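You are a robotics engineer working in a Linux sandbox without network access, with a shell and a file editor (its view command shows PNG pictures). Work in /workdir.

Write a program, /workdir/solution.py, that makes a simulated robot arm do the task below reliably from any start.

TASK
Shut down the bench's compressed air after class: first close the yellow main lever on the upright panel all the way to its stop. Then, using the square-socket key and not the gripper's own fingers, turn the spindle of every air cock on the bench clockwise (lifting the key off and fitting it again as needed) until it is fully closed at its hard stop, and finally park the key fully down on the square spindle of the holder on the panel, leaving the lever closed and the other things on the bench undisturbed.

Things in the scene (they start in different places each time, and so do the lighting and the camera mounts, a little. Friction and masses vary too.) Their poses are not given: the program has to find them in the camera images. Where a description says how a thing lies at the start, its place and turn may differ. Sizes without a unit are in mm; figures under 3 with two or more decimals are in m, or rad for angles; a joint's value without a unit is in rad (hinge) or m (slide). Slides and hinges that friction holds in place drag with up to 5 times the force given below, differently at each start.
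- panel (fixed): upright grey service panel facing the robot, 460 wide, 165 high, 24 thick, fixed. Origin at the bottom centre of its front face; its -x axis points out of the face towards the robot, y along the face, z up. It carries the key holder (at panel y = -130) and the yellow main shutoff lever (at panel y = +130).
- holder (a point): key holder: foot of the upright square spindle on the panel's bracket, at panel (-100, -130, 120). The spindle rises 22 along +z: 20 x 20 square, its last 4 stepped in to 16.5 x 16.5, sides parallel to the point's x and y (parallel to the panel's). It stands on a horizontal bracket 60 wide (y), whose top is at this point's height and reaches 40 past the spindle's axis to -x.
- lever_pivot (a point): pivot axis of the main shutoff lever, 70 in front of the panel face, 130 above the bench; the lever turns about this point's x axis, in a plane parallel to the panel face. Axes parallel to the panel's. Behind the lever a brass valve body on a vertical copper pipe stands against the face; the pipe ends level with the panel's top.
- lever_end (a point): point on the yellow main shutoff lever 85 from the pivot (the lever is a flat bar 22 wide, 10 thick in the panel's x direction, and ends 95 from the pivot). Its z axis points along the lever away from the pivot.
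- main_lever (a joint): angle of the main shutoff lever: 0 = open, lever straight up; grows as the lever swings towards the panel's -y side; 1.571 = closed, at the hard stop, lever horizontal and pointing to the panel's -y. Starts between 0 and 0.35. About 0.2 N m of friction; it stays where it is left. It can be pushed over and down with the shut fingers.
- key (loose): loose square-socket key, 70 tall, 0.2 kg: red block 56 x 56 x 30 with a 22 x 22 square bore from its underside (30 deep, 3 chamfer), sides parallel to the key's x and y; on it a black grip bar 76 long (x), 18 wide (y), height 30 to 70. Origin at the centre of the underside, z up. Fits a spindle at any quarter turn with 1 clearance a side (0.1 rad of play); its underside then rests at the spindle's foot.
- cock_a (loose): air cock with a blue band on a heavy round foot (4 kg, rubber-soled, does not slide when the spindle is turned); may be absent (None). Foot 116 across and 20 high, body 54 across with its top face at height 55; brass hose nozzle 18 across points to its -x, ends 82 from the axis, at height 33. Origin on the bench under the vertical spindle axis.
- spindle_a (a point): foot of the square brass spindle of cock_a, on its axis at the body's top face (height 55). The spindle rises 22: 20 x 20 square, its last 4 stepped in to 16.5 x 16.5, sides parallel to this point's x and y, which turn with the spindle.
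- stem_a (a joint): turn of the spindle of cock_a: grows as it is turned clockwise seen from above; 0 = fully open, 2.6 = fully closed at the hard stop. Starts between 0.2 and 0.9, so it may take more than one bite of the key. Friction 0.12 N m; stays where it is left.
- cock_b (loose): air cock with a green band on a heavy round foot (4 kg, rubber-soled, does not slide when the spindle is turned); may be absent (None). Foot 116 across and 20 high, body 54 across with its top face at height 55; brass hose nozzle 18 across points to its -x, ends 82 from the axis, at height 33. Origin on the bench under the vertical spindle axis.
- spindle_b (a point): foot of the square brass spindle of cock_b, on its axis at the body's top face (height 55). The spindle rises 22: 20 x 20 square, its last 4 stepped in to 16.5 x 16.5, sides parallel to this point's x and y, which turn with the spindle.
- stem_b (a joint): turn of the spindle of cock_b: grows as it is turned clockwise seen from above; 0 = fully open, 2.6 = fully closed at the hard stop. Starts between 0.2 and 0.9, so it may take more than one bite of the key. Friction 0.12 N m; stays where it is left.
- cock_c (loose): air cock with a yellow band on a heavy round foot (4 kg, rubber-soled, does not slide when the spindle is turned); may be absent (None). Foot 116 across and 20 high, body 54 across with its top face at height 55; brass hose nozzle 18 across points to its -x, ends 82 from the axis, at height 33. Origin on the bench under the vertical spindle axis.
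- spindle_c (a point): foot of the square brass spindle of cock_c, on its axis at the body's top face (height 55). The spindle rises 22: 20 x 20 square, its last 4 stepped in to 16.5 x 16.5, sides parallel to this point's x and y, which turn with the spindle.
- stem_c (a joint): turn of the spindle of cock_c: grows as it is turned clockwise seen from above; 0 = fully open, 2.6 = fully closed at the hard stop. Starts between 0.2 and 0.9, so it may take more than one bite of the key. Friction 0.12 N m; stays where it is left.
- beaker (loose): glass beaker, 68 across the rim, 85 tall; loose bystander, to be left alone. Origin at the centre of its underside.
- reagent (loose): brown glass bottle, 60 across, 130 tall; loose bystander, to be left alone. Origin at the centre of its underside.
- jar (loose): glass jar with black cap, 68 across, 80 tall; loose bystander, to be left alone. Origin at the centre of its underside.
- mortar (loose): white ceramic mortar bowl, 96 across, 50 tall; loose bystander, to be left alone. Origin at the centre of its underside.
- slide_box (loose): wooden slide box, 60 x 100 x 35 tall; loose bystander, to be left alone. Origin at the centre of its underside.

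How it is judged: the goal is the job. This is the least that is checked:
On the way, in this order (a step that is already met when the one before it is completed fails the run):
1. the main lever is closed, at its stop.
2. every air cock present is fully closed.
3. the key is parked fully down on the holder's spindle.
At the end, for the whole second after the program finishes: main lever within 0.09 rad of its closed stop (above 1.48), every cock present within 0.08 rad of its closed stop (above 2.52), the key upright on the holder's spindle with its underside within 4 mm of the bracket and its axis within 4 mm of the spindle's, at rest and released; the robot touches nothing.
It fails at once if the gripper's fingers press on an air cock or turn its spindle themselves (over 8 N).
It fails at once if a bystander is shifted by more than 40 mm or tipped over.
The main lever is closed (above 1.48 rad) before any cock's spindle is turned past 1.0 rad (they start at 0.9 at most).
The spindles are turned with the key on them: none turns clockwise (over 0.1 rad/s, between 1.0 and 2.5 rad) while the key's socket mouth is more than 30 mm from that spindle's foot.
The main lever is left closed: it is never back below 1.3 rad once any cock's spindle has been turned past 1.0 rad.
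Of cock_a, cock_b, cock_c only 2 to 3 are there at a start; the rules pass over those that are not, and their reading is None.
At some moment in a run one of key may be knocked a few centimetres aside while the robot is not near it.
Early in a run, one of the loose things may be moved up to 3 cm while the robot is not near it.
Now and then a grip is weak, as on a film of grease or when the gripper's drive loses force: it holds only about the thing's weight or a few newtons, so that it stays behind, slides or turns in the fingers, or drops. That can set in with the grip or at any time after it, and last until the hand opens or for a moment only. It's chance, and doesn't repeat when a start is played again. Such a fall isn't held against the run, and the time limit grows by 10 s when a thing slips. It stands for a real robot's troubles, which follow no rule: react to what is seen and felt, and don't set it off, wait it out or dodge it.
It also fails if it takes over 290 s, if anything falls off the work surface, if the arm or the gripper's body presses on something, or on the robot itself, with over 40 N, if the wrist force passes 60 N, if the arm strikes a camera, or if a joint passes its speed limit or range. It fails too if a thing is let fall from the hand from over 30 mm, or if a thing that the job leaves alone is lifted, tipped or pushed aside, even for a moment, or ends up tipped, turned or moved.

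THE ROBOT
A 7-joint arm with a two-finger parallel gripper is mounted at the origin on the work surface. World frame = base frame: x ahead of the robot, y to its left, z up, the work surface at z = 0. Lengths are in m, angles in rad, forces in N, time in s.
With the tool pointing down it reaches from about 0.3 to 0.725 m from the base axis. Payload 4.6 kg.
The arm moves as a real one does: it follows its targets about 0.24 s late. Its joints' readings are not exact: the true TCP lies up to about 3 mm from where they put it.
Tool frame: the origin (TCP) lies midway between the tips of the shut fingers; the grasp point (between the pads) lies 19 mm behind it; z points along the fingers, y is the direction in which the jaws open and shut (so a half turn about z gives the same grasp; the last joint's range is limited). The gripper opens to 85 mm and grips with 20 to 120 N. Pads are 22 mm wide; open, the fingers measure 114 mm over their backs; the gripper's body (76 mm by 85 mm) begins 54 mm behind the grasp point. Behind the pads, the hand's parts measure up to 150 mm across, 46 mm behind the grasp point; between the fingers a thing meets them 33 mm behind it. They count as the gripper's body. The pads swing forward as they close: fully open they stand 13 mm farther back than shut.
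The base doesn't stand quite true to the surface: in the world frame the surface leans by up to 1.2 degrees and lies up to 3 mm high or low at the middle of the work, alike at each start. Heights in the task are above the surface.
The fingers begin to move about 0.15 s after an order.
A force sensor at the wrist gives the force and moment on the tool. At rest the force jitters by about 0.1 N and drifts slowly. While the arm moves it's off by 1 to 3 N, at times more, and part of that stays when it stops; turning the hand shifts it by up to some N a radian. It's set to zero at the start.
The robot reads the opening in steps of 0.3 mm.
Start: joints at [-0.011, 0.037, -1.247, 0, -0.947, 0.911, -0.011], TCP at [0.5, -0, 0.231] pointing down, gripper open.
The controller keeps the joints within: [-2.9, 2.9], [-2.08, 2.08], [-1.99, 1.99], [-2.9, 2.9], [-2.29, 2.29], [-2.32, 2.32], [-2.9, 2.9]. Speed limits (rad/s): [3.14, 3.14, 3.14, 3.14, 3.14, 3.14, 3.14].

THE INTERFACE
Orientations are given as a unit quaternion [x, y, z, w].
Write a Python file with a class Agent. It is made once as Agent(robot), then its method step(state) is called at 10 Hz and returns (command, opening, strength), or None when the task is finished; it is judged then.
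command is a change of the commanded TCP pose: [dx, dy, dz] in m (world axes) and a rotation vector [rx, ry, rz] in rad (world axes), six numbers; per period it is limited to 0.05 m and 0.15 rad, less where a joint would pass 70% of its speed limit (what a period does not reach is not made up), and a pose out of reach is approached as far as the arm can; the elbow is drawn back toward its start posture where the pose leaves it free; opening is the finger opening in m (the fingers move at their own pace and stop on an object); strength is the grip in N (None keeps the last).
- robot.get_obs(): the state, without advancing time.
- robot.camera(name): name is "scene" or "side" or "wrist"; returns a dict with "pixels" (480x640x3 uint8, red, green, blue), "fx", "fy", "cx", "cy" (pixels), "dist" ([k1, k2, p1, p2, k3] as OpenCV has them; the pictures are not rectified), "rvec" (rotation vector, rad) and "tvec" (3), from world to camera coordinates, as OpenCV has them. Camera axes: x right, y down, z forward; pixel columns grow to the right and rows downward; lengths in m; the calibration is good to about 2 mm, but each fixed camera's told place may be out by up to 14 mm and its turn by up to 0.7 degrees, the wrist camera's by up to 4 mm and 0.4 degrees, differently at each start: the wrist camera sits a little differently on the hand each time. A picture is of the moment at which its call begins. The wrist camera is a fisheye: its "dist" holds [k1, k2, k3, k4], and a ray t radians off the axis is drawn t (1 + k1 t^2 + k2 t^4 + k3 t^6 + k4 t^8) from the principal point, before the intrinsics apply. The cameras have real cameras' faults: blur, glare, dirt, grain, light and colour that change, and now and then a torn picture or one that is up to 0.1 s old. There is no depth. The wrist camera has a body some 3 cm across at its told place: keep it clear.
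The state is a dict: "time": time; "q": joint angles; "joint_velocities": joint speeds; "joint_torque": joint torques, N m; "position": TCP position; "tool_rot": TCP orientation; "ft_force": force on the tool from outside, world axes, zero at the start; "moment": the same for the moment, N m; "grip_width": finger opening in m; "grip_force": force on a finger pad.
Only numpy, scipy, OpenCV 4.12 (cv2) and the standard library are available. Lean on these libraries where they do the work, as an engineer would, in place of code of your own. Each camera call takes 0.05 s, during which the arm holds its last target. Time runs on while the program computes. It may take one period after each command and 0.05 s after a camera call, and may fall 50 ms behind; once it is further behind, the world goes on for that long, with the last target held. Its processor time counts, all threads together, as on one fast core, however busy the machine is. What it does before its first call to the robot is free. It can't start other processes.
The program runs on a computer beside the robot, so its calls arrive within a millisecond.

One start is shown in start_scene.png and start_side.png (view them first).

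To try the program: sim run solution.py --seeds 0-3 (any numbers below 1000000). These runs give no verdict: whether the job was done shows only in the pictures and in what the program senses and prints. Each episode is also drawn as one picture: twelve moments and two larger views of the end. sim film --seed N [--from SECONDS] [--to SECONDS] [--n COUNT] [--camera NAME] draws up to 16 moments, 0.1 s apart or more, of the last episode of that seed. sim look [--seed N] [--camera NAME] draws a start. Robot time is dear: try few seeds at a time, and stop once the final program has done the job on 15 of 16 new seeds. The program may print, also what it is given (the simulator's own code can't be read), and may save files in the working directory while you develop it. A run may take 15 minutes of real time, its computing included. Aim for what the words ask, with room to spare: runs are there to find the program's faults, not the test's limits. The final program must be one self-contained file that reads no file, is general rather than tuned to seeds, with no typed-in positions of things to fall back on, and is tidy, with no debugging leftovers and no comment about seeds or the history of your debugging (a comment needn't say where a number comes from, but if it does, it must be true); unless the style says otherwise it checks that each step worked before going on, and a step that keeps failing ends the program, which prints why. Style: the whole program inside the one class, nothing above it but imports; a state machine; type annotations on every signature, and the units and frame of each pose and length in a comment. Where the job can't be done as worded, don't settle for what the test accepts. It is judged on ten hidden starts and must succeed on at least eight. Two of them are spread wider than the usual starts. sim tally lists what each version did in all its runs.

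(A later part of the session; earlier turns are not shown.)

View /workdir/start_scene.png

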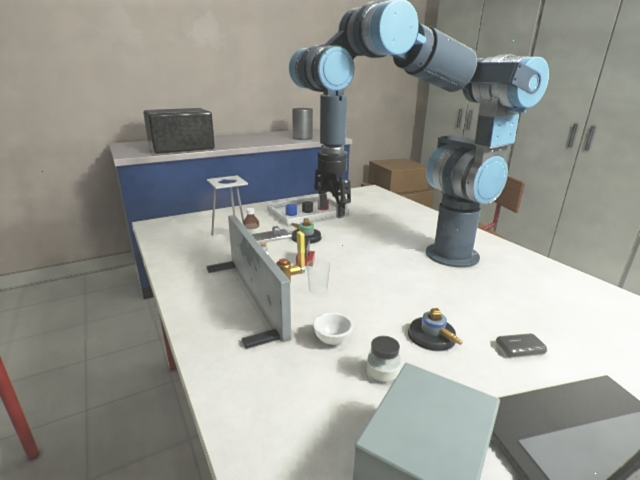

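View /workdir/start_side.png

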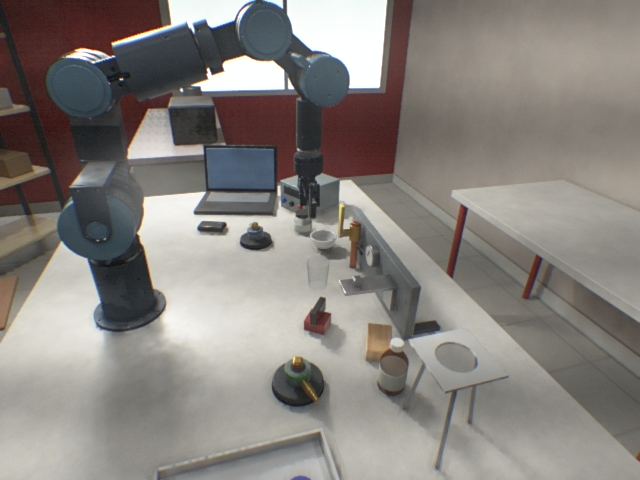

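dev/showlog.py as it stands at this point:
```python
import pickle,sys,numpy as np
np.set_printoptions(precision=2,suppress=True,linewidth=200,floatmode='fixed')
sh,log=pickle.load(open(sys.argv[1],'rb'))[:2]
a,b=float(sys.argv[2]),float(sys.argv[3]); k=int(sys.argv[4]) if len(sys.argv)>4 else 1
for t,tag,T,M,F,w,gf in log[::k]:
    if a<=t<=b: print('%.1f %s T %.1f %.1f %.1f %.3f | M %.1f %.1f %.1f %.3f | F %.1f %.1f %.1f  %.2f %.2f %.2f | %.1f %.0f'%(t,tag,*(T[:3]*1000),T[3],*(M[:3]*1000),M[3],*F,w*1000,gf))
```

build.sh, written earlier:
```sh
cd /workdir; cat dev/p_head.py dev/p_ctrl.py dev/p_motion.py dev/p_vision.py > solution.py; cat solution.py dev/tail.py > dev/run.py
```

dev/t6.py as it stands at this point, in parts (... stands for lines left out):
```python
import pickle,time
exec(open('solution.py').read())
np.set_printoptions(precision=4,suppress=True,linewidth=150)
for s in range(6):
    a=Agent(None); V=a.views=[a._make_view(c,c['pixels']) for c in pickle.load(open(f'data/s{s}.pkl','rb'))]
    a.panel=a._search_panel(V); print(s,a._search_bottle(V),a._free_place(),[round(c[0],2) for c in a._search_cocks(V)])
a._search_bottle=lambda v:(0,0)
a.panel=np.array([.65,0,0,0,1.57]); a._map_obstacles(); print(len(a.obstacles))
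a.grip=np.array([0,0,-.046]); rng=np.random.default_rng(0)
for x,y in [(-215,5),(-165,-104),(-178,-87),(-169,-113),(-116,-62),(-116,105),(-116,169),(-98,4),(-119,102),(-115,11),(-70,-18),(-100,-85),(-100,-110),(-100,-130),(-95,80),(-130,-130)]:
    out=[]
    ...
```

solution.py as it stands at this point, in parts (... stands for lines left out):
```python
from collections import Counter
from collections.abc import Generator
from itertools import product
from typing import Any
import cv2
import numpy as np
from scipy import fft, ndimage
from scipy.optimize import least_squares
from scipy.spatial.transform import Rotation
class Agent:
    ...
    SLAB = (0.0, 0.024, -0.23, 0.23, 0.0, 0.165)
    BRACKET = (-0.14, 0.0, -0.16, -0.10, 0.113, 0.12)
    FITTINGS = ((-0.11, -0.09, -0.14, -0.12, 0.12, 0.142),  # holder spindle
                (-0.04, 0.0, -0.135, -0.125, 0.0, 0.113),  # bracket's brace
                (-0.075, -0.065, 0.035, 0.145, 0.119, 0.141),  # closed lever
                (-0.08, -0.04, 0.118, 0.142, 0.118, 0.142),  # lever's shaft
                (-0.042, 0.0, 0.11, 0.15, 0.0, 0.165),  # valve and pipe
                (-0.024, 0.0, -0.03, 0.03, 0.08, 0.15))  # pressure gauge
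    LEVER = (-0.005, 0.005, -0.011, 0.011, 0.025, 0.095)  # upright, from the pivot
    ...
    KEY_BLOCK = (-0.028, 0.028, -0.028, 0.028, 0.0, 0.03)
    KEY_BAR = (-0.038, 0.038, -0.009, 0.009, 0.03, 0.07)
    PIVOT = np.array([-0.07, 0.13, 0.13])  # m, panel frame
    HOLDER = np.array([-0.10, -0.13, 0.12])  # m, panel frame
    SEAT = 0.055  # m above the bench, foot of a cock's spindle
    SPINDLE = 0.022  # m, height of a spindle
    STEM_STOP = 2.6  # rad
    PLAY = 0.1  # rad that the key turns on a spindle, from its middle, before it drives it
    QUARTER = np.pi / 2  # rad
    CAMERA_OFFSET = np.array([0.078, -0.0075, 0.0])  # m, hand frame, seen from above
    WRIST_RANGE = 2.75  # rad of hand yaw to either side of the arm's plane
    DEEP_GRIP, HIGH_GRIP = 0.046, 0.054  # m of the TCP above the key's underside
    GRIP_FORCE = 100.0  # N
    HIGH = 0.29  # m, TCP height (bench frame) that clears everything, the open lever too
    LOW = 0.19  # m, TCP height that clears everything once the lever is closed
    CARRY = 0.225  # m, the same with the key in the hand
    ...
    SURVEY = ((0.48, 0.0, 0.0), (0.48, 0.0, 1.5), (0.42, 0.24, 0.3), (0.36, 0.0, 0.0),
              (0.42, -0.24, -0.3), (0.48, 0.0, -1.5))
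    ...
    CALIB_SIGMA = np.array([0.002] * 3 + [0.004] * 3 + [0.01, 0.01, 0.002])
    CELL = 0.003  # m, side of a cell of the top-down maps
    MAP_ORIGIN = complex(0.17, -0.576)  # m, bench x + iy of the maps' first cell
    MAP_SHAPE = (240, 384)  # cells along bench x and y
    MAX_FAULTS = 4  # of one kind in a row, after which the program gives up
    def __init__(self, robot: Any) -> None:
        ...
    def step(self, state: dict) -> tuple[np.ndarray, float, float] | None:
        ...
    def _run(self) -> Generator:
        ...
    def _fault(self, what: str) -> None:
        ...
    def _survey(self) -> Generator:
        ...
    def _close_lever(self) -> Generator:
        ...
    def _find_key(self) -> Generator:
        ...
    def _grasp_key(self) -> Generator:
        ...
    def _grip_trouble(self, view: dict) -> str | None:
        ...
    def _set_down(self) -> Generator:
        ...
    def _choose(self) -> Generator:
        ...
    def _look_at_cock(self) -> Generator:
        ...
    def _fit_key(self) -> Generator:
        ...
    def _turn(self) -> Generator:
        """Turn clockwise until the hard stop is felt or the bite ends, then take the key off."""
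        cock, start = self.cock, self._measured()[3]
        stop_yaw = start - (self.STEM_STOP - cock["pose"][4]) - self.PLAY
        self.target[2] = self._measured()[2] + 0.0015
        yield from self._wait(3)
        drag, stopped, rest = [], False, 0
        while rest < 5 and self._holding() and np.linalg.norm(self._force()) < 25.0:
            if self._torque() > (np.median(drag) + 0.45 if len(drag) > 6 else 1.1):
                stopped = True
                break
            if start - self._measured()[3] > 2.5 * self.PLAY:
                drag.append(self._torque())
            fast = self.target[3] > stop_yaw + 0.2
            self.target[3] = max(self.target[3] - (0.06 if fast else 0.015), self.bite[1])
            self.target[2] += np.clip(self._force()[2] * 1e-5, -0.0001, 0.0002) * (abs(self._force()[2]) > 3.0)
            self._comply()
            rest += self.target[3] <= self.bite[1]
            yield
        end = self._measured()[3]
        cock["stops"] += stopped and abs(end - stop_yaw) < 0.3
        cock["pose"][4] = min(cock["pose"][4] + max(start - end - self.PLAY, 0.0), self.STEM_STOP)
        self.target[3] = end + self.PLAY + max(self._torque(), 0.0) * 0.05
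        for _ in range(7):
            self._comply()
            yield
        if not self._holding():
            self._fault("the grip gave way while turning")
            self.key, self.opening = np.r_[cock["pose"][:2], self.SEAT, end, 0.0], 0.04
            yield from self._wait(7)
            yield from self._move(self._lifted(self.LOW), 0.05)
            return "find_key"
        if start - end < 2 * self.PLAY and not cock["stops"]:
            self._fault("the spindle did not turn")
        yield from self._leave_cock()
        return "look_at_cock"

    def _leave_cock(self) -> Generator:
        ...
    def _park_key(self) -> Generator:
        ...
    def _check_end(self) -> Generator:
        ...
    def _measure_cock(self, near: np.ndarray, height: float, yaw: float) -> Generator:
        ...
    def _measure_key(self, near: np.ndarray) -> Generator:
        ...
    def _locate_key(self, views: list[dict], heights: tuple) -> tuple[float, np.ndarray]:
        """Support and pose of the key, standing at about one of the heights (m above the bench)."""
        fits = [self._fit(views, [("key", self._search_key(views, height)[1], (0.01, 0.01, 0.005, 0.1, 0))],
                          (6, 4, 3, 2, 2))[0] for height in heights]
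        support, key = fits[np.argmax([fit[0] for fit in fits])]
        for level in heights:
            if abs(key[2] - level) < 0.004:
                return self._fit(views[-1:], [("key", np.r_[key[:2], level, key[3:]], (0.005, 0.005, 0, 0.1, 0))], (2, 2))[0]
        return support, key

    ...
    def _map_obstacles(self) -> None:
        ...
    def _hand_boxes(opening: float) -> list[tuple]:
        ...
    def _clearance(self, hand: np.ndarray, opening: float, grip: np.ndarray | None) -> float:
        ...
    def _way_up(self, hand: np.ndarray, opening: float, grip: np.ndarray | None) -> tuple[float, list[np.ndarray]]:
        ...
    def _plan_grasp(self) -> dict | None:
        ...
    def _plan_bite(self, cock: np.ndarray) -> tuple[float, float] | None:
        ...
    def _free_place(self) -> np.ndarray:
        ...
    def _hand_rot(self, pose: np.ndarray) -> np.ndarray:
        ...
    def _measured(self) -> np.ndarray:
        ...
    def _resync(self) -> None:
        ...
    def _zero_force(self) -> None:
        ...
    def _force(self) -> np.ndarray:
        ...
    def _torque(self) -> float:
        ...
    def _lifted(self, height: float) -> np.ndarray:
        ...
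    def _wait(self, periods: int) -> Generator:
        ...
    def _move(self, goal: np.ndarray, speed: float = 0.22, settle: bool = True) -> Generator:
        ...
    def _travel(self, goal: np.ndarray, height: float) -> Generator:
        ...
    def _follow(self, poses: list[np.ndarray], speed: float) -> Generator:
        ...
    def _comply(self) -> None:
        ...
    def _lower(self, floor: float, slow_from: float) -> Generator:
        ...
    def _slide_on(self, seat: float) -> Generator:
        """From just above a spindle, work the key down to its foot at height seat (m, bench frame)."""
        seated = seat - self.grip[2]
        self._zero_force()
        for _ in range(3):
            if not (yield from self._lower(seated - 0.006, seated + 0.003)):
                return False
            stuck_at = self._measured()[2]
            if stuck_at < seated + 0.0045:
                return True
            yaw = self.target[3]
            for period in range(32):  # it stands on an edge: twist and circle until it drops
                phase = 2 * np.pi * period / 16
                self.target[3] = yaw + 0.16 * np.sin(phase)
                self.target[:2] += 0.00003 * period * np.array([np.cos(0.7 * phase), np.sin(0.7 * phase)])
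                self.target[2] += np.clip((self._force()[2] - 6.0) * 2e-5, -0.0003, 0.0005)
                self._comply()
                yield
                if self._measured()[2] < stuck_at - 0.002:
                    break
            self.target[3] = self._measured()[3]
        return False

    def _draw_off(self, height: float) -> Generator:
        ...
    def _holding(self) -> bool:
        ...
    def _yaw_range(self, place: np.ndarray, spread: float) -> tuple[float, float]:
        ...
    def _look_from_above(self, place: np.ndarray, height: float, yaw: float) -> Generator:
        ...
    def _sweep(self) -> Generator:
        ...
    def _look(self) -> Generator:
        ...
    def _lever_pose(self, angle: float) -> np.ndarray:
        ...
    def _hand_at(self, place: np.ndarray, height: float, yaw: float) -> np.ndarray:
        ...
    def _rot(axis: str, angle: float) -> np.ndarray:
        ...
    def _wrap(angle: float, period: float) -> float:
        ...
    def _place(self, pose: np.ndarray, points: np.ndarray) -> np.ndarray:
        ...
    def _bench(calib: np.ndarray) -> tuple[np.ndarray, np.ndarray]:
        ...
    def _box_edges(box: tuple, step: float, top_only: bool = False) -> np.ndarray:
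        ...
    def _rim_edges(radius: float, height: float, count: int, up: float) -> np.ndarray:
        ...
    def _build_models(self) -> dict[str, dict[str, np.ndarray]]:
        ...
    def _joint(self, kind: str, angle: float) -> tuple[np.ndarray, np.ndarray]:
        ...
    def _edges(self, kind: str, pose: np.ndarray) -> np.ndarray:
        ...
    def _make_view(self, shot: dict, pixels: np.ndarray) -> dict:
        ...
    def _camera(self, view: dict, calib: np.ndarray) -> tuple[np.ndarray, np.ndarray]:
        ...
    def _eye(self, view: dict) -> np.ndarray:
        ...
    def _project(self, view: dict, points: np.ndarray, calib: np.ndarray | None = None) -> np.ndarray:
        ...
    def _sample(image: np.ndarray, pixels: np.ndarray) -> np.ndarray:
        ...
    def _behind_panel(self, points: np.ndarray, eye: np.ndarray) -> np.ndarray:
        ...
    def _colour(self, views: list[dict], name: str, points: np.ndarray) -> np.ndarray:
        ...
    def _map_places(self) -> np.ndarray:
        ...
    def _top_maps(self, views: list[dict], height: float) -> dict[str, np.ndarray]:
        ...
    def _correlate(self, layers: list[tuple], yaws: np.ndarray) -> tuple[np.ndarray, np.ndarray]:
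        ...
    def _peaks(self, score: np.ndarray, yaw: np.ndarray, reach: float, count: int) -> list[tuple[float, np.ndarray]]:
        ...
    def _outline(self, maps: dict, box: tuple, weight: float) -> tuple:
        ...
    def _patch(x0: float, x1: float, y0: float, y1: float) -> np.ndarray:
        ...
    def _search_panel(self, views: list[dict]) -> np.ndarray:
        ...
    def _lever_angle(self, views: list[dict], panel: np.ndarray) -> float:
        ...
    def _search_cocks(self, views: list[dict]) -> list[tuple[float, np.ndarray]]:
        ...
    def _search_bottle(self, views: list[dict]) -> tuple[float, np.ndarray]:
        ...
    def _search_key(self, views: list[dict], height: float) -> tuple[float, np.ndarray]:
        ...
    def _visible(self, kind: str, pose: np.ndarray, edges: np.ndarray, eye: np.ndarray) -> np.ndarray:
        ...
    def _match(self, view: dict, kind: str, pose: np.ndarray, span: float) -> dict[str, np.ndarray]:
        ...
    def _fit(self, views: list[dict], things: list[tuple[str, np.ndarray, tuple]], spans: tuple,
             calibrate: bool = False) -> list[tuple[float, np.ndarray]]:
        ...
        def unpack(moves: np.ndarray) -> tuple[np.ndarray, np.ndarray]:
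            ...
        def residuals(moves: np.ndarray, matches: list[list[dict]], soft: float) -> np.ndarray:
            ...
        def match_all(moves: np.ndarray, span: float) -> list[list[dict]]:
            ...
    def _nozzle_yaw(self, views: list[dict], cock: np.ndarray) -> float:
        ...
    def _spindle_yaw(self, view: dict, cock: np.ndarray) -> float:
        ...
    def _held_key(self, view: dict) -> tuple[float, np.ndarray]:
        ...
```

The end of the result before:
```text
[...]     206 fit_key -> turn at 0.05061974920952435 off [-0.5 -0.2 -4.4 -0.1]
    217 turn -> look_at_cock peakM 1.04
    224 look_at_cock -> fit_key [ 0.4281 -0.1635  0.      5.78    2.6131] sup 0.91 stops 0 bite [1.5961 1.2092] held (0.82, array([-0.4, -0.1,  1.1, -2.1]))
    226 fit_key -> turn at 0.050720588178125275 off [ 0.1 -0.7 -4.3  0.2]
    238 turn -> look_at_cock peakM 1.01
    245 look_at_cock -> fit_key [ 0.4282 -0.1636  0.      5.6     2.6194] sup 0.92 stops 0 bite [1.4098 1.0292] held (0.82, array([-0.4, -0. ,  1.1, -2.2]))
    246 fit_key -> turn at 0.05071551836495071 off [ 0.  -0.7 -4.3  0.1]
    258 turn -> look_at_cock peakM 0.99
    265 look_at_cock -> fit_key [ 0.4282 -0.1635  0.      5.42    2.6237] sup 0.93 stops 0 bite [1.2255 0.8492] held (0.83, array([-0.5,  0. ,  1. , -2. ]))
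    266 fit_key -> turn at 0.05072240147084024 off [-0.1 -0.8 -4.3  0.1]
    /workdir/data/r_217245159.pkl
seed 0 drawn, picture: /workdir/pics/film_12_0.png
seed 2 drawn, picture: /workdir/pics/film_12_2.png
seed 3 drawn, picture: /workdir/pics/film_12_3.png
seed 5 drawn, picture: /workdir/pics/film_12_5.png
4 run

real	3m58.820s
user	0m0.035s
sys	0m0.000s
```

```bash
cd /workdir; cat > dev/plotturn.py <<'E'
import pickle,sys,numpy as np,cv2,itertools
rows=[]
for f in sys.argv[1:]:
    sh,log=pickle.load(open(f,'rb')); ims=[]
    for tag,g in itertools.groupby(log,lambda l:l[1]):
        if tag!='turn' or len(ims)==3: continue
        g=list(g); im=np.full((260,640,3),255,np.uint8)
        for v in np.arange(0,1.3,.2): cv2.line(im,(0,int(230-v*180)),(640,int(230-v*180)),(220,220,220))
        for arr,col in (([l[4][5] for l in g],(0,0,255)),([(g[0][3][3]-l[3][3])/2.5 for l in g],(255,0,0)),([np.linalg.norm(l[4][:3]-g[4][4][:3])/25 for l in g],(0,160,0))):
            cv2.polylines(im,[np.array([(i*5,230-v*180) for i,v in enumerate(arr)],np.int32)],False,col)
        cv2.putText(im,f[-8:-4]+' %.0f'%g[0][0],(5,15),0,.5,(0,0,0)); ims.append(im)
    rows.append(np.hstack(ims+[np.zeros((260,640,3),np.uint8)]*(3-len(ims))))
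cv2.imwrite('m0.png',np.vstack(rows))
E
python3 dev/plotturn.py data/r_217245156.pkl data/r_217245155.pkl data/r_217245154.pkl data/r_217245159.pkl; python3 dev/showlog.py data/r_217245159.pkl 38 51 3; python3 dev/showlog.py data/r_217245159.pkl 87 97 2
```

View /workdir/m0.png

```text
38.3 grasp_key T 457.6 -99.3 207.5 0.100 | M 457.6 -99.4 190.0 0.100 | F 0.2 -0.5 -0.2  -0.03 -0.01 0.02 | 40.1 0
38.6 grasp_key T 458.8 -99.4 225.0 0.090 | M 458.1 -99.5 206.3 0.100 | F -0.4 -1.6 -0.1  -0.03 0.00 0.04 | 33.9 0
38.9 grasp_key T 476.1 -101.1 225.0 -0.047 | M 459.1 -99.5 223.1 0.084 | F -0.5 -0.3 -0.4  -0.03 0.01 0.01 | 33.9 0
39.2 grasp_key T 509.0 -104.2 225.0 -0.310 | M 474.7 -101.0 224.8 -0.040 | F -0.7 -0.6 0.4  -0.01 0.01 0.00 | 33.9 0
39.5 grasp_key T 547.6 -107.9 225.0 -0.619 | M 505.6 -103.9 225.1 -0.287 | F -0.5 -0.7 0.5  0.01 -0.01 -0.03 | 33.9 0
39.8 grasp_key T 580.5 -111.1 225.0 -0.882 | M 543.2 -107.5 225.1 -0.586 | F 0.5 -0.3 0.1  0.02 -0.04 -0.01 | 33.9 0
40.1 grasp_key T 597.7 -112.7 225.0 -1.019 | M 576.2 -110.7 224.9 -0.849 | F 0.3 -0.7 0.3  -0.03 -0.04 -0.02 | 33.9 0
40.4 grasp_key T 598.9 -112.9 225.0 -1.029 | M 594.7 -112.4 224.6 -0.997 | F 0.6 -0.6 0.5  -0.03 -0.07 -0.02 | 33.9 0
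40.7 grasp_key T 598.9 -112.9 225.0 -1.029 | M 598.5 -112.8 225.0 -1.027 | F 1.2 -0.0 0.1  0.00 -0.09 -0.03 | 33.9 0
41.0 grasp_key T 598.9 -112.9 220.0 -1.029 | M 598.9 -112.8 225.0 -1.029 | F 0.8 -0.5 0.3  -0.02 -0.05 -0.05 | 33.9 0
41.3 grasp_key T 598.9 -112.9 195.4 -1.029 | M 599.0 -112.8 219.6 -1.029 | F 1.3 -0.3 -0.2  0.00 -0.06 -0.04 | 33.9 0
41.6 grasp_key T 598.9 -112.9 157.4 -1.029 | M 599.1 -112.6 197.0 -1.029 | F 1.2 -0.9 0.1  0.01 -0.07 -0.04 | 33.9 0
41.9 grasp_key T 598.9 -112.9 117.3 -1.029 | M 599.3 -112.5 161.3 -1.029 | F 0.8 0.1 0.4  -0.01 -0.04 -0.04 | 33.9 0
42.2 grasp_key T 598.9 -112.9 87.2 -1.029 | M 599.2 -112.8 121.7 -1.029 | F -0.2 -0.8 0.8  -0.02 -0.04 -0.05 | 33.9 0
42.5 grasp_key T 598.9 -112.9 76.0 -1.029 | M 599.1 -112.8 90.9 -1.029 | F 0.8 -0.4 -0.7  -0.02 -0.07 -0.04 | 33.9 0
42.8 grasp_key T 598.9 -112.9 76.0 -1.029 | M 599.0 -112.8 77.8 -1.029 | F 1.0 -0.3 -0.1  -0.02 -0.07 -0.04 | 33.9 0
43.1 grasp_key T 598.9 -112.9 76.0 -1.029 | M 599.2 -112.9 76.3 -1.029 | F 1.0 -0.3 -0.2  -0.02 -0.06 -0.03 | 33.9 0
43.5 grasp_key T 598.9 -112.9 74.0 -1.029 | M 599.0 -112.8 75.9 -1.029 | F 0.9 -0.2 -0.1  -0.00 -0.06 -0.04 | 33.9 0
43.8 grasp_key T 598.9 -112.9 64.9 -1.029 | M 599.0 -112.8 74.0 -1.029 | F 0.8 -0.1 0.2  0.01 -0.05 -0.03 | 33.9 0
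44.1 grasp_key T 598.9 -112.9 53.5 -1.029 | M 598.8 -112.8 65.6 -1.029 | F 1.0 -0.5 0.5  -0.03 -0.09 -0.05 | 33.9 0
44.4 grasp_key T 598.9 -112.9 46.5 -1.029 | M 598.9 -112.8 54.7 -1.029 | F 0.6 -0.9 -0.0  -0.02 -0.07 -0.04 | 33.9 0
44.7 grasp_key T 598.9 -112.9 46.0 -1.029 | M 598.9 -112.8 47.6 -1.029 | F 1.5 -0.3 -0.2  -0.00 -0.06 -0.05 | 33.9 0
45.0 grasp_key T 598.9 -112.9 46.0 -1.029 | M 599.1 -112.8 46.2 -1.029 | F 1.0 -0.5 -0.0  -0.02 -0.07 -0.04 | 33.9 0
45.3 grasp_key T 598.9 -112.9 46.0 -1.029 | M 599.2 -112.9 46.0 -1.029 | F 0.9 -0.3 0.1  -0.03 -0.06 -0.03 | 33.9 0
45.6 grasp_key T 598.9 -112.9 46.0 -1.029 | M 599.5 -112.9 46.3 -1.029 | F 0.5 -0.1 8.3  0.16 -0.16 -0.02 | 16.3 98
45.9 grasp_key T 598.9 -112.9 46.0 -1.029 | M 599.5 -112.9 46.3 -1.029 | F 0.2 -0.6 12.5  0.10 -0.16 -0.04 | 16.3 99
46.2 grasp_key T 598.9 -112.9 48.0 -1.029 | M 599.5 -112.9 46.3 -1.029 | F 0.4 -0.8 11.8  0.07 -0.17 -0.03 | 16.3 99
46.7 grasp_key T 598.9 -112.9 54.0 -1.028 | M 598.6 -112.8 46.7 -1.029 | F 0.7 -0.6 -2.2  -0.03 -0.05 -0.03 | 16.3 98
47.0 grasp_key T 598.9 -112.9 60.0 -1.028 | M 598.9 -112.9 53.1 -1.029 | F 1.1 -0.0 -2.2  0.02 -0.07 -0.04 | 16.3 98
47.3 grasp_key T 598.9 -112.9 66.0 -1.028 | M 599.0 -112.9 59.4 -1.028 | F 0.7 0.1 -2.3  -0.01 -0.09 -0.04 | 16.3 98
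47.6 grasp_key T 598.9 -112.9 71.0 -1.028 | M 598.9 -113.0 65.4 -1.028 | F 0.9 -0.2 -2.0  -0.01 -0.07 -0.05 | 16.3 98
47.9 grasp_key T 598.9 -112.9 71.0 -1.028 | M 599.0 -113.0 70.2 -1.028 | F 1.0 -0.0 -2.1  0.01 -0.07 -0.03 | 16.0 102
48.2 grasp_key T 598.9 -112.9 71.0 -1.029 | M 599.0 -112.9 70.9 -1.028 | F 0.9 -0.1 -2.2  -0.02 -0.05 -0.03 | 16.0 102
48.5 grasp_key T 598.9 -112.9 71.0 -1.029 | M 599.0 -112.8 71.0 -1.028 | F 0.8 -0.3 -2.1  -0.02 -0.07 -0.03 | 16.0 102
48.8 grasp_key T 598.9 -112.9 71.0 -1.029 | M 599.0 -112.8 71.0 -1.029 | F 0.8 -0.3 -2.0  -0.02 -0.05 -0.04 | 16.0 102
49.1 grasp_key T 598.9 -112.9 77.7 -1.029 | M 599.0 -112.8 71.0 -1.029 | F 0.7 -0.3 -2.0  -0.01 -0.06 -0.04 | 16.0 102
49.4 grasp_key T 598.9 -112.9 109.5 -1.029 | M 598.9 -112.8 78.1 -1.029 | F 0.7 -0.4 -2.2  -0.01 -0.05 -0.02 | 16.0 102
49.7 grasp_key T 598.9 -112.9 156.0 -1.029 | M 599.2 -112.8 107.4 -1.029 | F 1.2 -0.1 -2.6  -0.02 -0.07 -0.03 | 16.0 102
50.0 grasp_key T 598.9 -112.9 199.5 -1.029 | M 599.4 -112.9 151.7 -1.029 | F 1.4 -0.1 -1.8  -0.02 -0.06 -0.04 | 16.0 102
50.3 grasp_key T 598.9 -112.9 223.3 -1.029 | M 599.4 -112.9 195.0 -1.029 | F 1.1 -0.2 -2.6  -0.03 -0.06 -0.04 | 16.0 102
50.6 grasp_key T 598.9 -112.9 225.0 -1.029 | M 598.8 -112.8 219.8 -1.029 | F 1.2 -0.5 -2.2  -0.03 -0.08 -0.04 | 16.0 102
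50.9 grasp_key T 598.9 -112.9 225.0 -1.029 | M 598.8 -112.8 224.4 -1.029 | F 0.9 -0.6 -2.4  -0.05 -0.05 -0.02 | 16.0 102
87.1 fit_key T 475.1 87.9 118.2 1.628 | M 475.1 87.9 120.2 1.628 | F 0.0 -1.4 -1.8  -0.07 0.01 0.02 | 16.6 98
87.3 fit_key T 475.1 87.9 117.0 1.628 | M 475.1 87.9 119.0 1.628 | F -0.2 -1.5 -1.9  -0.10 -0.00 0.03 | 16.6 98
87.5 fit_key T 475.1 87.9 115.8 1.628 | M 475.1 88.0 117.8 1.628 | F -0.2 -1.4 -1.9  -0.07 0.00 0.03 | 16.6 98
87.7 fit_key T 475.1 87.9 114.6 1.628 | M 475.1 88.0 116.6 1.628 | F -0.7 -1.6 -2.3  -0.10 0.02 0.03 | 16.6 98
87.9 fit_key T 475.1 87.9 113.4 1.628 | M 475.1 88.0 115.4 1.628 | F -0.8 -1.5 -2.1  -0.09 0.04 0.05 | 16.6 98
88.1 fit_key T 475.1 87.9 112.2 1.628 | M 475.2 88.0 114.3 1.628 | F -1.4 -1.4 2.1  -0.12 0.17 0.02 | 16.6 98
88.3 fit_key T 475.0 87.9 113.2 1.628 | M 475.4 88.0 113.7 1.628 | F -3.0 -1.6 12.5  -0.26 0.52 0.01 | 16.6 100
88.5 fit_key T 475.0 87.9 113.2 1.628 | M 475.6 88.1 113.7 1.628 | F -2.8 -1.7 12.4  -0.32 0.53 0.01 | 16.6 100
88.7 fit_key T 474.9 87.9 113.2 1.628 | M 475.6 88.1 113.7 1.628 | F -3.1 -1.9 12.3  -0.32 0.58 0.02 | 16.6 100
88.9 fit_key T 474.7 87.9 113.3 1.628 | M 475.6 88.1 113.6 1.628 | F -2.8 -1.7 13.3  -0.31 0.57 0.01 | 16.6 100
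89.1 fit_key T 474.8 87.9 113.7 1.741 | M 475.6 88.1 113.7 1.628 | F -2.4 -1.5 12.7  -0.30 0.48 0.01 | 16.6 100
89.3 fit_key T 474.8 88.1 114.0 1.788 | M 475.6 88.0 113.7 1.683 | F -2.3 -1.5 11.2  -0.32 0.39 -0.01 | 16.6 100
89.5 fit_key T 474.8 88.4 114.3 1.741 | M 475.6 88.1 113.8 1.754 | F -1.9 -1.3 12.5  -0.26 0.31 -0.01 | 16.6 100
89.7 fit_key T 474.6 88.8 114.6 1.628 | M 475.6 88.1 113.8 1.763 | F -0.6 -1.3 12.4  -0.21 0.01 0.01 | 16.6 100
89.9 fit_key T 474.1 89.1 114.8 1.515 | M 475.7 88.1 113.9 1.693 | F 0.8 -1.2 8.7  -0.23 -0.30 0.06 | 16.6 99
90.1 fit_key T 473.5 89.0 114.8 1.468 | M 475.6 88.4 114.3 1.586 | F 0.3 -1.2 2.9  -0.21 -0.11 0.04 | 16.6 99
90.3 fit_key T 472.8 88.6 114.6 1.515 | M 475.2 88.5 114.4 1.503 | F -0.2 -3.8 -1.5  -0.70 -0.08 0.04 | 16.6 98
90.5 fit_key T 472.4 87.6 114.4 1.628 | M 473.8 88.5 114.5 1.492 | F -0.1 -3.7 -1.7  -0.59 -0.05 0.04 | 16.6 98
90.7 fit_key T 472.5 86.6 114.2 1.741 | M 472.8 88.4 114.5 1.563 | F -0.0 -1.5 -0.5  -0.12 -0.09 0.04 | 16.6 98
90.9 fit_key T 473.2 85.7 114.0 1.788 | M 472.5 87.9 114.5 1.671 | F 1.2 -1.2 0.5  -0.13 -0.43 0.02 | 16.6 98
91.1 fit_key T 474.5 85.3 113.9 1.741 | M 472.8 87.0 114.5 1.753 | F 3.0 -0.4 0.2  0.18 -0.82 0.02 | 16.6 98
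91.3 fit_key T 475.9 85.5 114.0 1.628 | M 473.4 86.1 114.1 1.764 | F -1.1 -0.1 8.2  0.33 0.02 0.05 | 16.6 99
91.5 fit_key T 477.1 86.6 114.1 1.515 | M 474.4 85.8 113.8 1.695 | F -0.9 -0.8 3.9  0.06 0.11 0.03 | 16.6 98
91.7 fit_key T 477.5 88.1 113.8 1.468 | M 475.2 85.9 113.2 1.587 | F -0.2 -1.6 -1.6  -0.07 0.04 0.02 | 16.6 98
91.9 fit_key T 477.1 89.8 113.6 1.515 | M 475.8 86.6 113.0 1.504 | F -1.9 -3.1 -2.0  -0.53 0.41 0.06 | 16.6 98
92.1 fit_key T 476.3 90.0 112.9 1.492 | M 475.9 87.7 112.9 1.492 | F -3.3 -11.0 -1.5  -2.31 0.64 0.13 | 16.6 98
92.3 fit_key T 476.1 89.2 111.7 1.492 | M 475.7 88.2 112.9 1.520 | F -1.4 -14.2 -1.5  -3.04 0.20 0.13 | 16.6 98
92.5 fit_key T 476.1 88.4 110.5 1.492 | M 475.5 88.1 112.2 1.499 | F -1.4 -14.7 0.0  -3.28 0.22 0.11 | 16.6 98
92.7 fit_key T 476.0 87.6 109.3 1.492 | M 475.3 87.7 111.1 1.493 | F -1.1 -13.5 0.5  -2.98 0.15 0.14 | 16.6 98
92.9 fit_key T 475.9 87.0 108.1 1.492 | M 475.3 87.2 109.9 1.492 | F -1.3 -9.5 -0.1  -2.01 0.19 0.12 | 16.6 98
93.1 fit_key T 475.9 86.6 106.9 1.492 | M 475.3 86.8 108.7 1.492 | F -1.5 -6.0 -0.9  -1.22 0.17 0.08 | 16.6 98
93.3 fit_key T 475.8 86.4 105.7 1.492 | M 475.4 86.6 107.5 1.492 | F -2.3 -5.7 -0.9  -1.14 0.43 0.09 | 16.6 98
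93.5 fit_key T 475.6 86.2 104.5 1.492 | M 475.4 86.5 106.3 1.492 | F -3.3 -5.0 -0.4  -1.00 0.69 0.08 | 16.6 98
93.7 fit_key T 475.5 86.0 103.5 1.492 | M 475.4 86.4 105.2 1.492 | F -3.8 -4.5 -0.6  -0.80 0.84 0.10 | 16.6 98
93.9 fit_key T 475.3 85.9 102.8 1.492 | M 475.4 86.3 104.1 1.492 | F -4.1 -3.4 -0.4  -0.53 0.86 0.11 | 16.6 98
94.1 fit_key T 475.1 85.8 102.1 1.492 | M 475.4 86.2 103.3 1.492 | F -4.0 -2.2 -0.2  -0.27 0.82 0.10 | 16.6 98
94.3 fit_key T 475.0 85.8 101.4 1.492 | M 475.4 86.1 102.6 1.492 | F -3.1 -1.2 -0.5  -0.02 0.64 0.10 | 16.6 98
94.5 fit_key T 474.9 85.8 100.7 1.492 | M 475.3 86.1 102.0 1.492 | F -1.9 -0.7 -0.5  0.08 0.44 0.10 | 16.6 98
94.7 fit_key T 474.9 85.8 100.0 1.492 | M 475.3 86.1 101.3 1.492 | F -1.1 -0.1 -0.1  0.15 0.23 0.10 | 16.6 98
94.9 fit_key T 474.9 85.8 99.3 1.492 | M 475.2 86.0 100.7 1.492 | F -1.0 -0.2 -0.2  0.19 0.12 0.10 | 16.6 98
95.1 fit_key T 474.9 85.8 98.6 1.492 | M 475.2 86.0 100.1 1.492 | F -0.6 0.1 -0.2  0.22 0.05 0.09 | 16.6 98
95.3 fit_key T 474.9 85.8 97.9 1.492 | M 475.2 86.0 99.3 1.492 | F -0.0 0.1 -0.1  0.25 -0.15 0.09 | 16.6 98
95.5 fit_key T 475.0 85.9 97.2 1.492 | M 475.2 86.0 98.5 1.492 | F 0.9 0.7 -0.1  0.29 -0.28 0.10 | 16.6 98
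95.7 fit_key T 475.0 85.9 96.5 1.492 | M 475.2 86.0 97.8 1.492 | F 1.4 0.6 -0.4  0.33 -0.43 0.09 | 16.6 98
95.9 fit_key T 475.1 86.0 95.8 1.492 | M 475.1 86.0 97.0 1.492 | F 1.7 1.4 -0.3  0.50 -0.48 0.13 | 16.6 98
96.1 fit_key T 475.1 86.2 96.1 1.492 | M 475.2 86.0 96.6 1.492 | F -1.0 2.2 8.9  0.60 -0.01 0.13 | 16.6 99
96.3 fit_key T 475.0 86.3 96.1 1.492 | M 475.2 86.0 96.6 1.492 | F -3.5 2.2 14.7  0.59 0.43 0.10 | 16.6 100
96.5 fit_key T 474.8 86.5 96.1 1.492 | M 475.2 86.0 96.6 1.492 | F -3.4 2.2 14.8  0.58 0.42 0.12 | 16.6 100
96.7 turn T 474.6 86.7 98.1 1.492 | M 475.2 86.0 96.6 1.491 | F -3.0 0.9 14.8  0.32 0.32 0.13 | 16.6 100
96.9 turn T 474.6 86.7 98.1 1.492 | M 475.2 86.1 96.6 1.491 | F -1.7 -0.0 6.1  0.21 0.14 0.13 | 16.6 99
```

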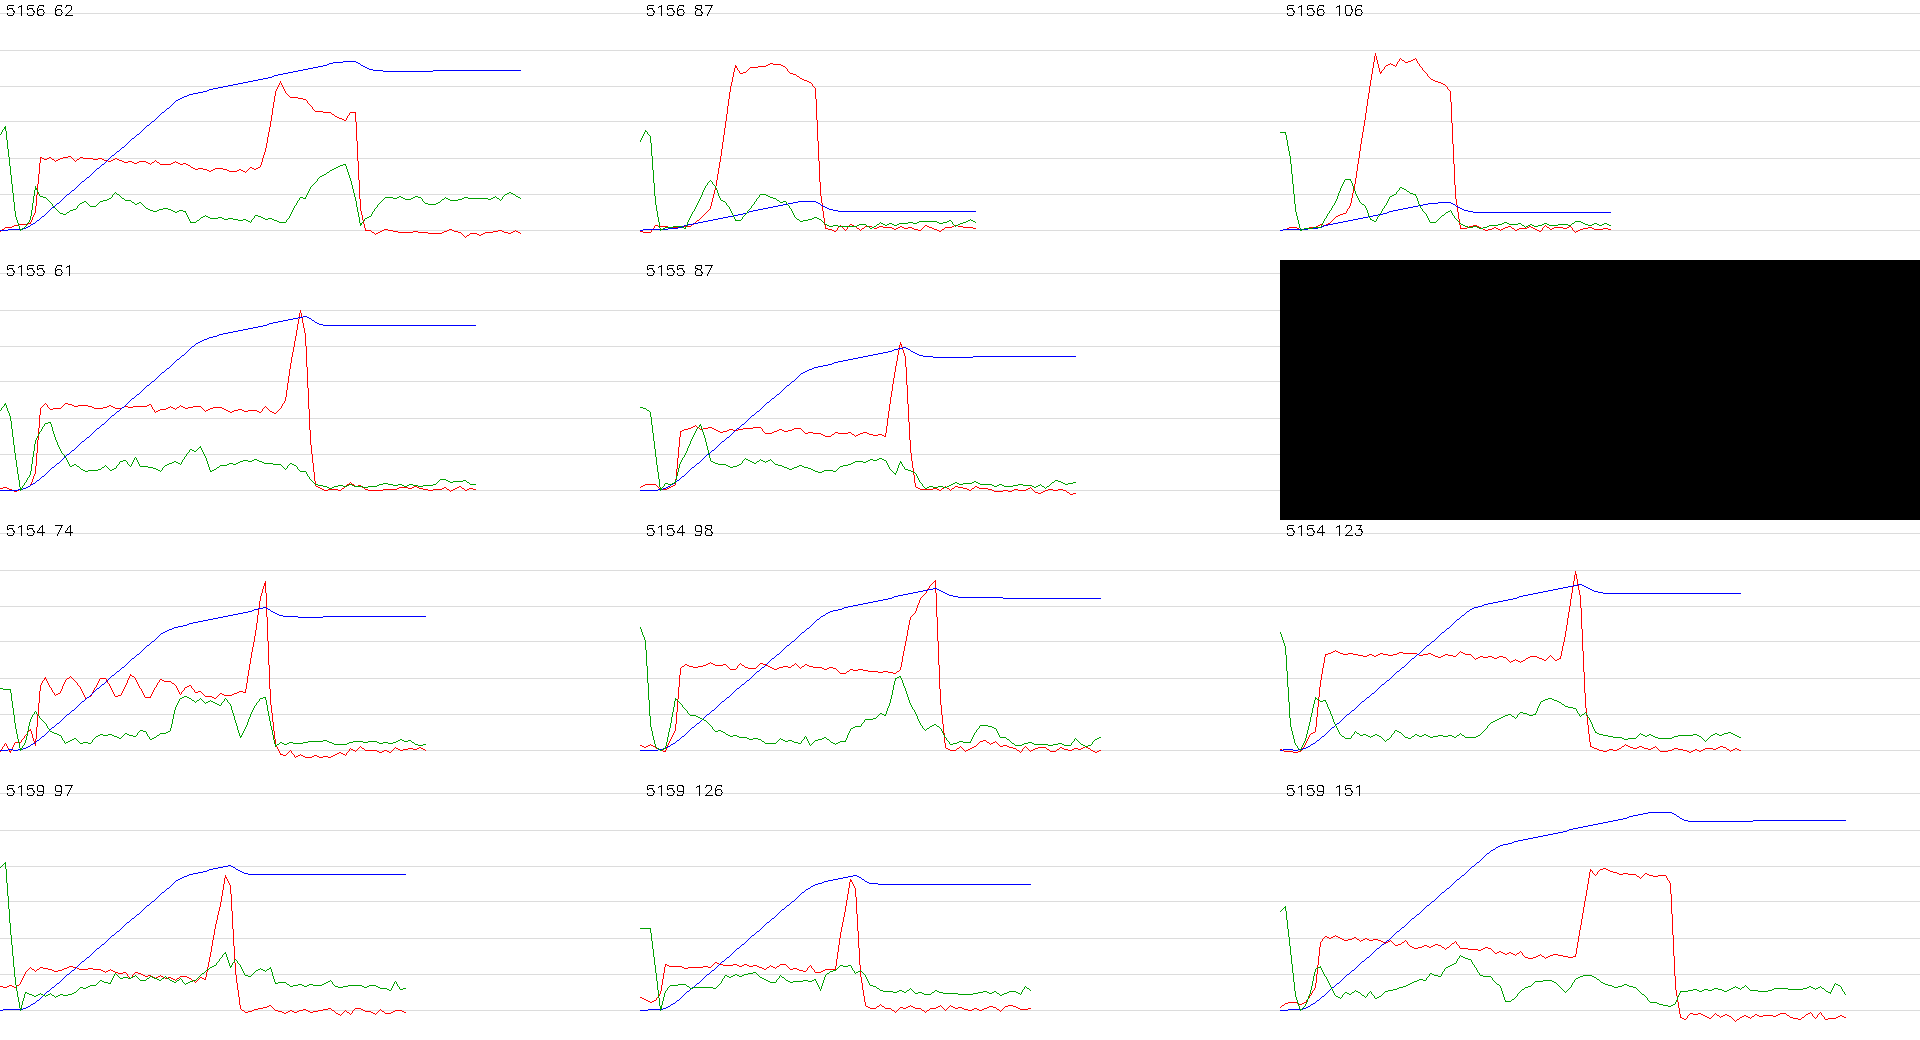

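```bash
cd /workdir; python3 - <<'E'
s=open('dev/p_ctrl.py').read()
s=s.replace('''            if self._torque() > (np.median(drag) + 0.45 if len(drag) > 6 else 1.1):
                stopped = True
                break
            if start - self._measured()[3] > 2.5 * self.PLAY:
                drag.append(self._torque())
            fast = self.target[3] > stop_yaw + 0.2
            self.target[3] = max(self.target[3] - (0.06 if fast else 0.015), self.bite[1])
''','''            fast = self.target[3] > stop_yaw + 0.14
            if self._torque() > (np.median(drag[-12:]) + (0.3 if fast else 0.15) if len(drag) > 4 else 0.72):
                stopped = True
                break
            if start - self._measured()[3] > 2.5 * self.PLAY:
                drag.append(self._torque())
            self.target[3] = max(self.target[3] - (0.06 if fast else 0.012), self.bite[1], stop_yaw - 0.2)
''').replace("rest += self.target[3] <= self.bite[1]","rest += self.target[3] <= max(self.bite[1], stop_yaw - 0.2)")
s=s.replace("if abs(key[2] - level) < 0.004:","if abs(key[2] - level) < 0.011:")
open('dev/p_ctrl.py','w').write(s)
s=open('dev/p_motion.py').read()
s=s.replace("seated - 0.006, seated + 0.003","seated - 0.009, seated + 0.004").replace("seated + 0.0045","seated + 0.007")
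s=s.replace('''stuck_at - 0.002:
                    break
            self.target[3] = self._measured()[3]
''','''stuck_at - 0.001:
                    break
            self.target[[0, 1, 3]] = self._measured()[[0, 1, 3]]
''')
open('dev/p_motion.py','w').write(s)
E
sh dev/build.sh
cat solution.py > dev/surv.py; cat >> dev/surv.py <<'E'
import pickle,time
class Agent(Agent):
    shots=None
    def _make_view(s,shot,px):
        s.shots=(s.shots or [])+[dict(shot,pixels=px)]
    def _survey(s):
        yield from s._sweep()
        n='/workdir/data/t_%d.pkl'%(time.time()*1e6%1e12); print(n); pickle.dump(s.shots,open(n,'wb')); return 'done'
E
sim run dev/surv.py --seeds 28,57,62,68,70,76,80,99,73,58,56,84 > out.txt; awk '/^seed.*ran/{s=$2; sub(":","",s)} /t_[0-9]*.pkl/{print "mv",$1,"data/s" s ".pkl"}' out.txt | sh
cat > dev/t7.py <<'E'
import pickle,time
exec(open('solution.py').read())
np.set_printoptions(precision=3,suppress=True,linewidth=150)
T=[]
for s in (1,28,57,62,68,70,76,80,99,73,58,56,84):
    a=Agent(None); V=[a._make_view(c,c['pixels']) for c in pickle.load(open(f'data/s{s}.pkl','rb'))]
    a.panel=a._search_panel(V); C=a._search_cocks(V)
    th=[('panel',a.panel,(.01,.01,0,.05,.1))]+[('cock',c[1],(.01,.01,0,0,.3)) for c in C if c[0]>1.2]
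    q,a.panel=a._fit(V,th,(5,4,3,2,2,2),True)[0]
    loc=lambda p:((p[:3]-a.panel[:3])@a._rot('z',a.panel[3])*1000).round()[:2]
    out=[]
    for sc,p in C:
        f,p=a._fit(V,[("cock", p, (0.01, 0.01, 0, 0, 0.3))], (4, 3, 2))[0]; out.append('%.2f/%.2f%s'%(sc,f,loc(p)))
    k=a._search_key(V[2:],0)
    print(s,round(q,2),a.calib[6:],*out,'key %.2f'%k[0],loc(k[1]))
    r,c=np.indices((220,320))*0.002
    pts=a._place(a.panel,np.dstack([0.04-r,0.25-c,np.full(r.shape,.03)]))
    ims=[];ws=[]
    for v in V:
        px=a._project(v,pts); ray=pts-a._eye(v)
        ws.append(a._sample(v['usable'],px)*~a._behind_panel(pts,a._eye(v))*(ray[...,2]**2/(ray**2).sum(2))**4+1e-6); ims.append(a._sample(v['image'],px))
    im=np.clip(sum(i*w[...,None] for i,w in zip(ims,ws))/sum(ws)[...,None]*200,0,255)[...,::-1].astype(np.uint8).copy()
    cv2.rectangle(im,(175,20),(205,90),(255,0,255)); cv2.rectangle(im,(54,52),(107,57),(255,0,255)); cv2.putText(im,str(s),(2,215),0,.6,(0,0,255),2); T.append(cv2.resize(im,None,fx=1.5,fy=1.5))
T+=[T[0]*0]*3
cv2.imwrite('m0.png',np.vstack([np.hstack(T[i*4:i*4+4]) for i in range(4)]))
E
OMP_NUM_THREADS=1 OPENBLAS_NUM_THREADS=1 python3 dev/t7.py
```

View /workdir/m0.png

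```text
1 0.72 [-0.002  0.008  0.001] 1.75/0.86[-98.  18.] 1.70/0.89[-236.  149.] 0.97/0.29[ -26. -326.] 0.73/0.28[-158. -259.] 0.66/0.32[-404.  353.] 0.63/0.23[ -90. -454.] key 1.80 [-139. -261.]
28 0.78 [-0.005  0.002  0.001] 1.32/0.75[-108. -179.] 1.30/0.65[-199.   93.] 1.19/0.66[-90. 282.] 0.65/0.17[ -67. -333.] 0.63/0.30[ -69. -515.] 0.56/0.19[-420.  364.] key 1.25 [-200. -423.]
57 0.83 [-0.006  0.007  0.003] 1.47/0.76[-210.  359.] 1.42/0.75[ -90. -201.] 0.72/0.31[-382.  460.] 0.61/0.21[-44. 394.] 0.58/0.29[ -55. -347.] 0.57/0.28[-113.  226.] key 1.40 [-93.   8.]
62 0.75 [-0.009 -0.001  0.002] 1.64/0.83[-106.  -98.] 1.63/0.85[-122. -433.] 1.32/0.74[-279.  187.] 0.76/0.21[ -33. -325.] 0.67/0.21[-236.   -3.] 0.64/0.41[-492.  276.] key 1.60 [-252.   10.]
68 0.81 [-0.003 -0.001  0.002] 1.67/0.81[-137.  233.] 1.60/0.87[-134. -254.] 1.06/0.67[-181.  561.] 0.67/0.31[-390.  548.] 0.55/0.24[-19. 343.] 0.50/0.25[-37. 445.] key 1.71 [-113.    5.]
70 0.79 [-0.005  0.002  0.002] 1.46/0.85[-165.   15.] 1.38/0.82[-112. -169.] 0.66/0.20[  35. -326.] 0.66/0.31[  18. -477.] 0.60/0.35[-377.  338.] 0.60/0.26[-134.  221.] key 1.22 [-287.  281.]
76 0.76 [-0.005  0.006  0.002] 1.67/0.88[-179. -155.] 1.59/0.83[-107.  183.] 0.70/0.21[-327.  473.] 0.64/0.27[  -7. -322.] 0.52/0.23[-111. -314.] 0.49/0.32[-181.  604.] key 1.19 [-124. -401.]
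80 0.83 [-0.008  0.003  0.002] 1.70/0.89[-107.   -5.] 1.53/0.77[-123. -229.] 1.12/0.72[-131.  416.] 0.71/0.29[-441.  510.] 0.64/0.28[ -47. -345.] 0.64/0.25[-28. 503.] key 1.69 [-166.  236.]
99 0.73 [-0.004 -0.002  0.001] 1.70/0.85[-205.   81.] 1.62/0.84[-155. -213.] 1.55/0.77[-179.  319.] 0.75/0.26[-115.  443.] 0.64/0.16[  7. 482.] 0.63/0.33[-398.  536.] key 1.65 [-117.  462.]
73 0.75 [-0.008 -0.002  0.001] 1.68/0.88[-216.   54.] 1.65/0.87[-105.  -74.] 0.63/0.26[ -71. -319.] 0.63/0.22[-101. -233.] 0.63/0.30[-498.  476.] 0.62/0.19[-168.  427.] key 1.20 [-248.  344.]
58 0.79 [-0.003  0.005  0.002] 1.66/0.80[-174. -227.] 1.59/0.81[-144.  -74.] 0.67/0.28[-478.  365.] 0.64/0.25[  -5. -382.] 0.50/0.31[ -75. -423.] 0.42/0.17[-171.  187.] key 1.26 [-185.  188.]
56 0.88 [-0.006  0.006  0.001] 1.54/0.89[-107.   52.] 1.36/0.76[-130.  205.] 0.72/0.21[-409.  489.] 0.63/0.21[-118.  334.] 0.56/0.31[ -54. -326.] 0.52/0.31[ 19. 321.] key 1.19 [-124.  356.]
84 0.82 [-0.007  0.003  0.001] 1.73/0.89[-191.  106.] 1.36/0.80[-295.  383.] 0.72/0.18[-197.  -65.] 0.68/0.33[-483.  465.] 0.60/0.24[-95. 276.] 0.58/0.32[-105. -231.] key 1.45 [-116. -207.]
```

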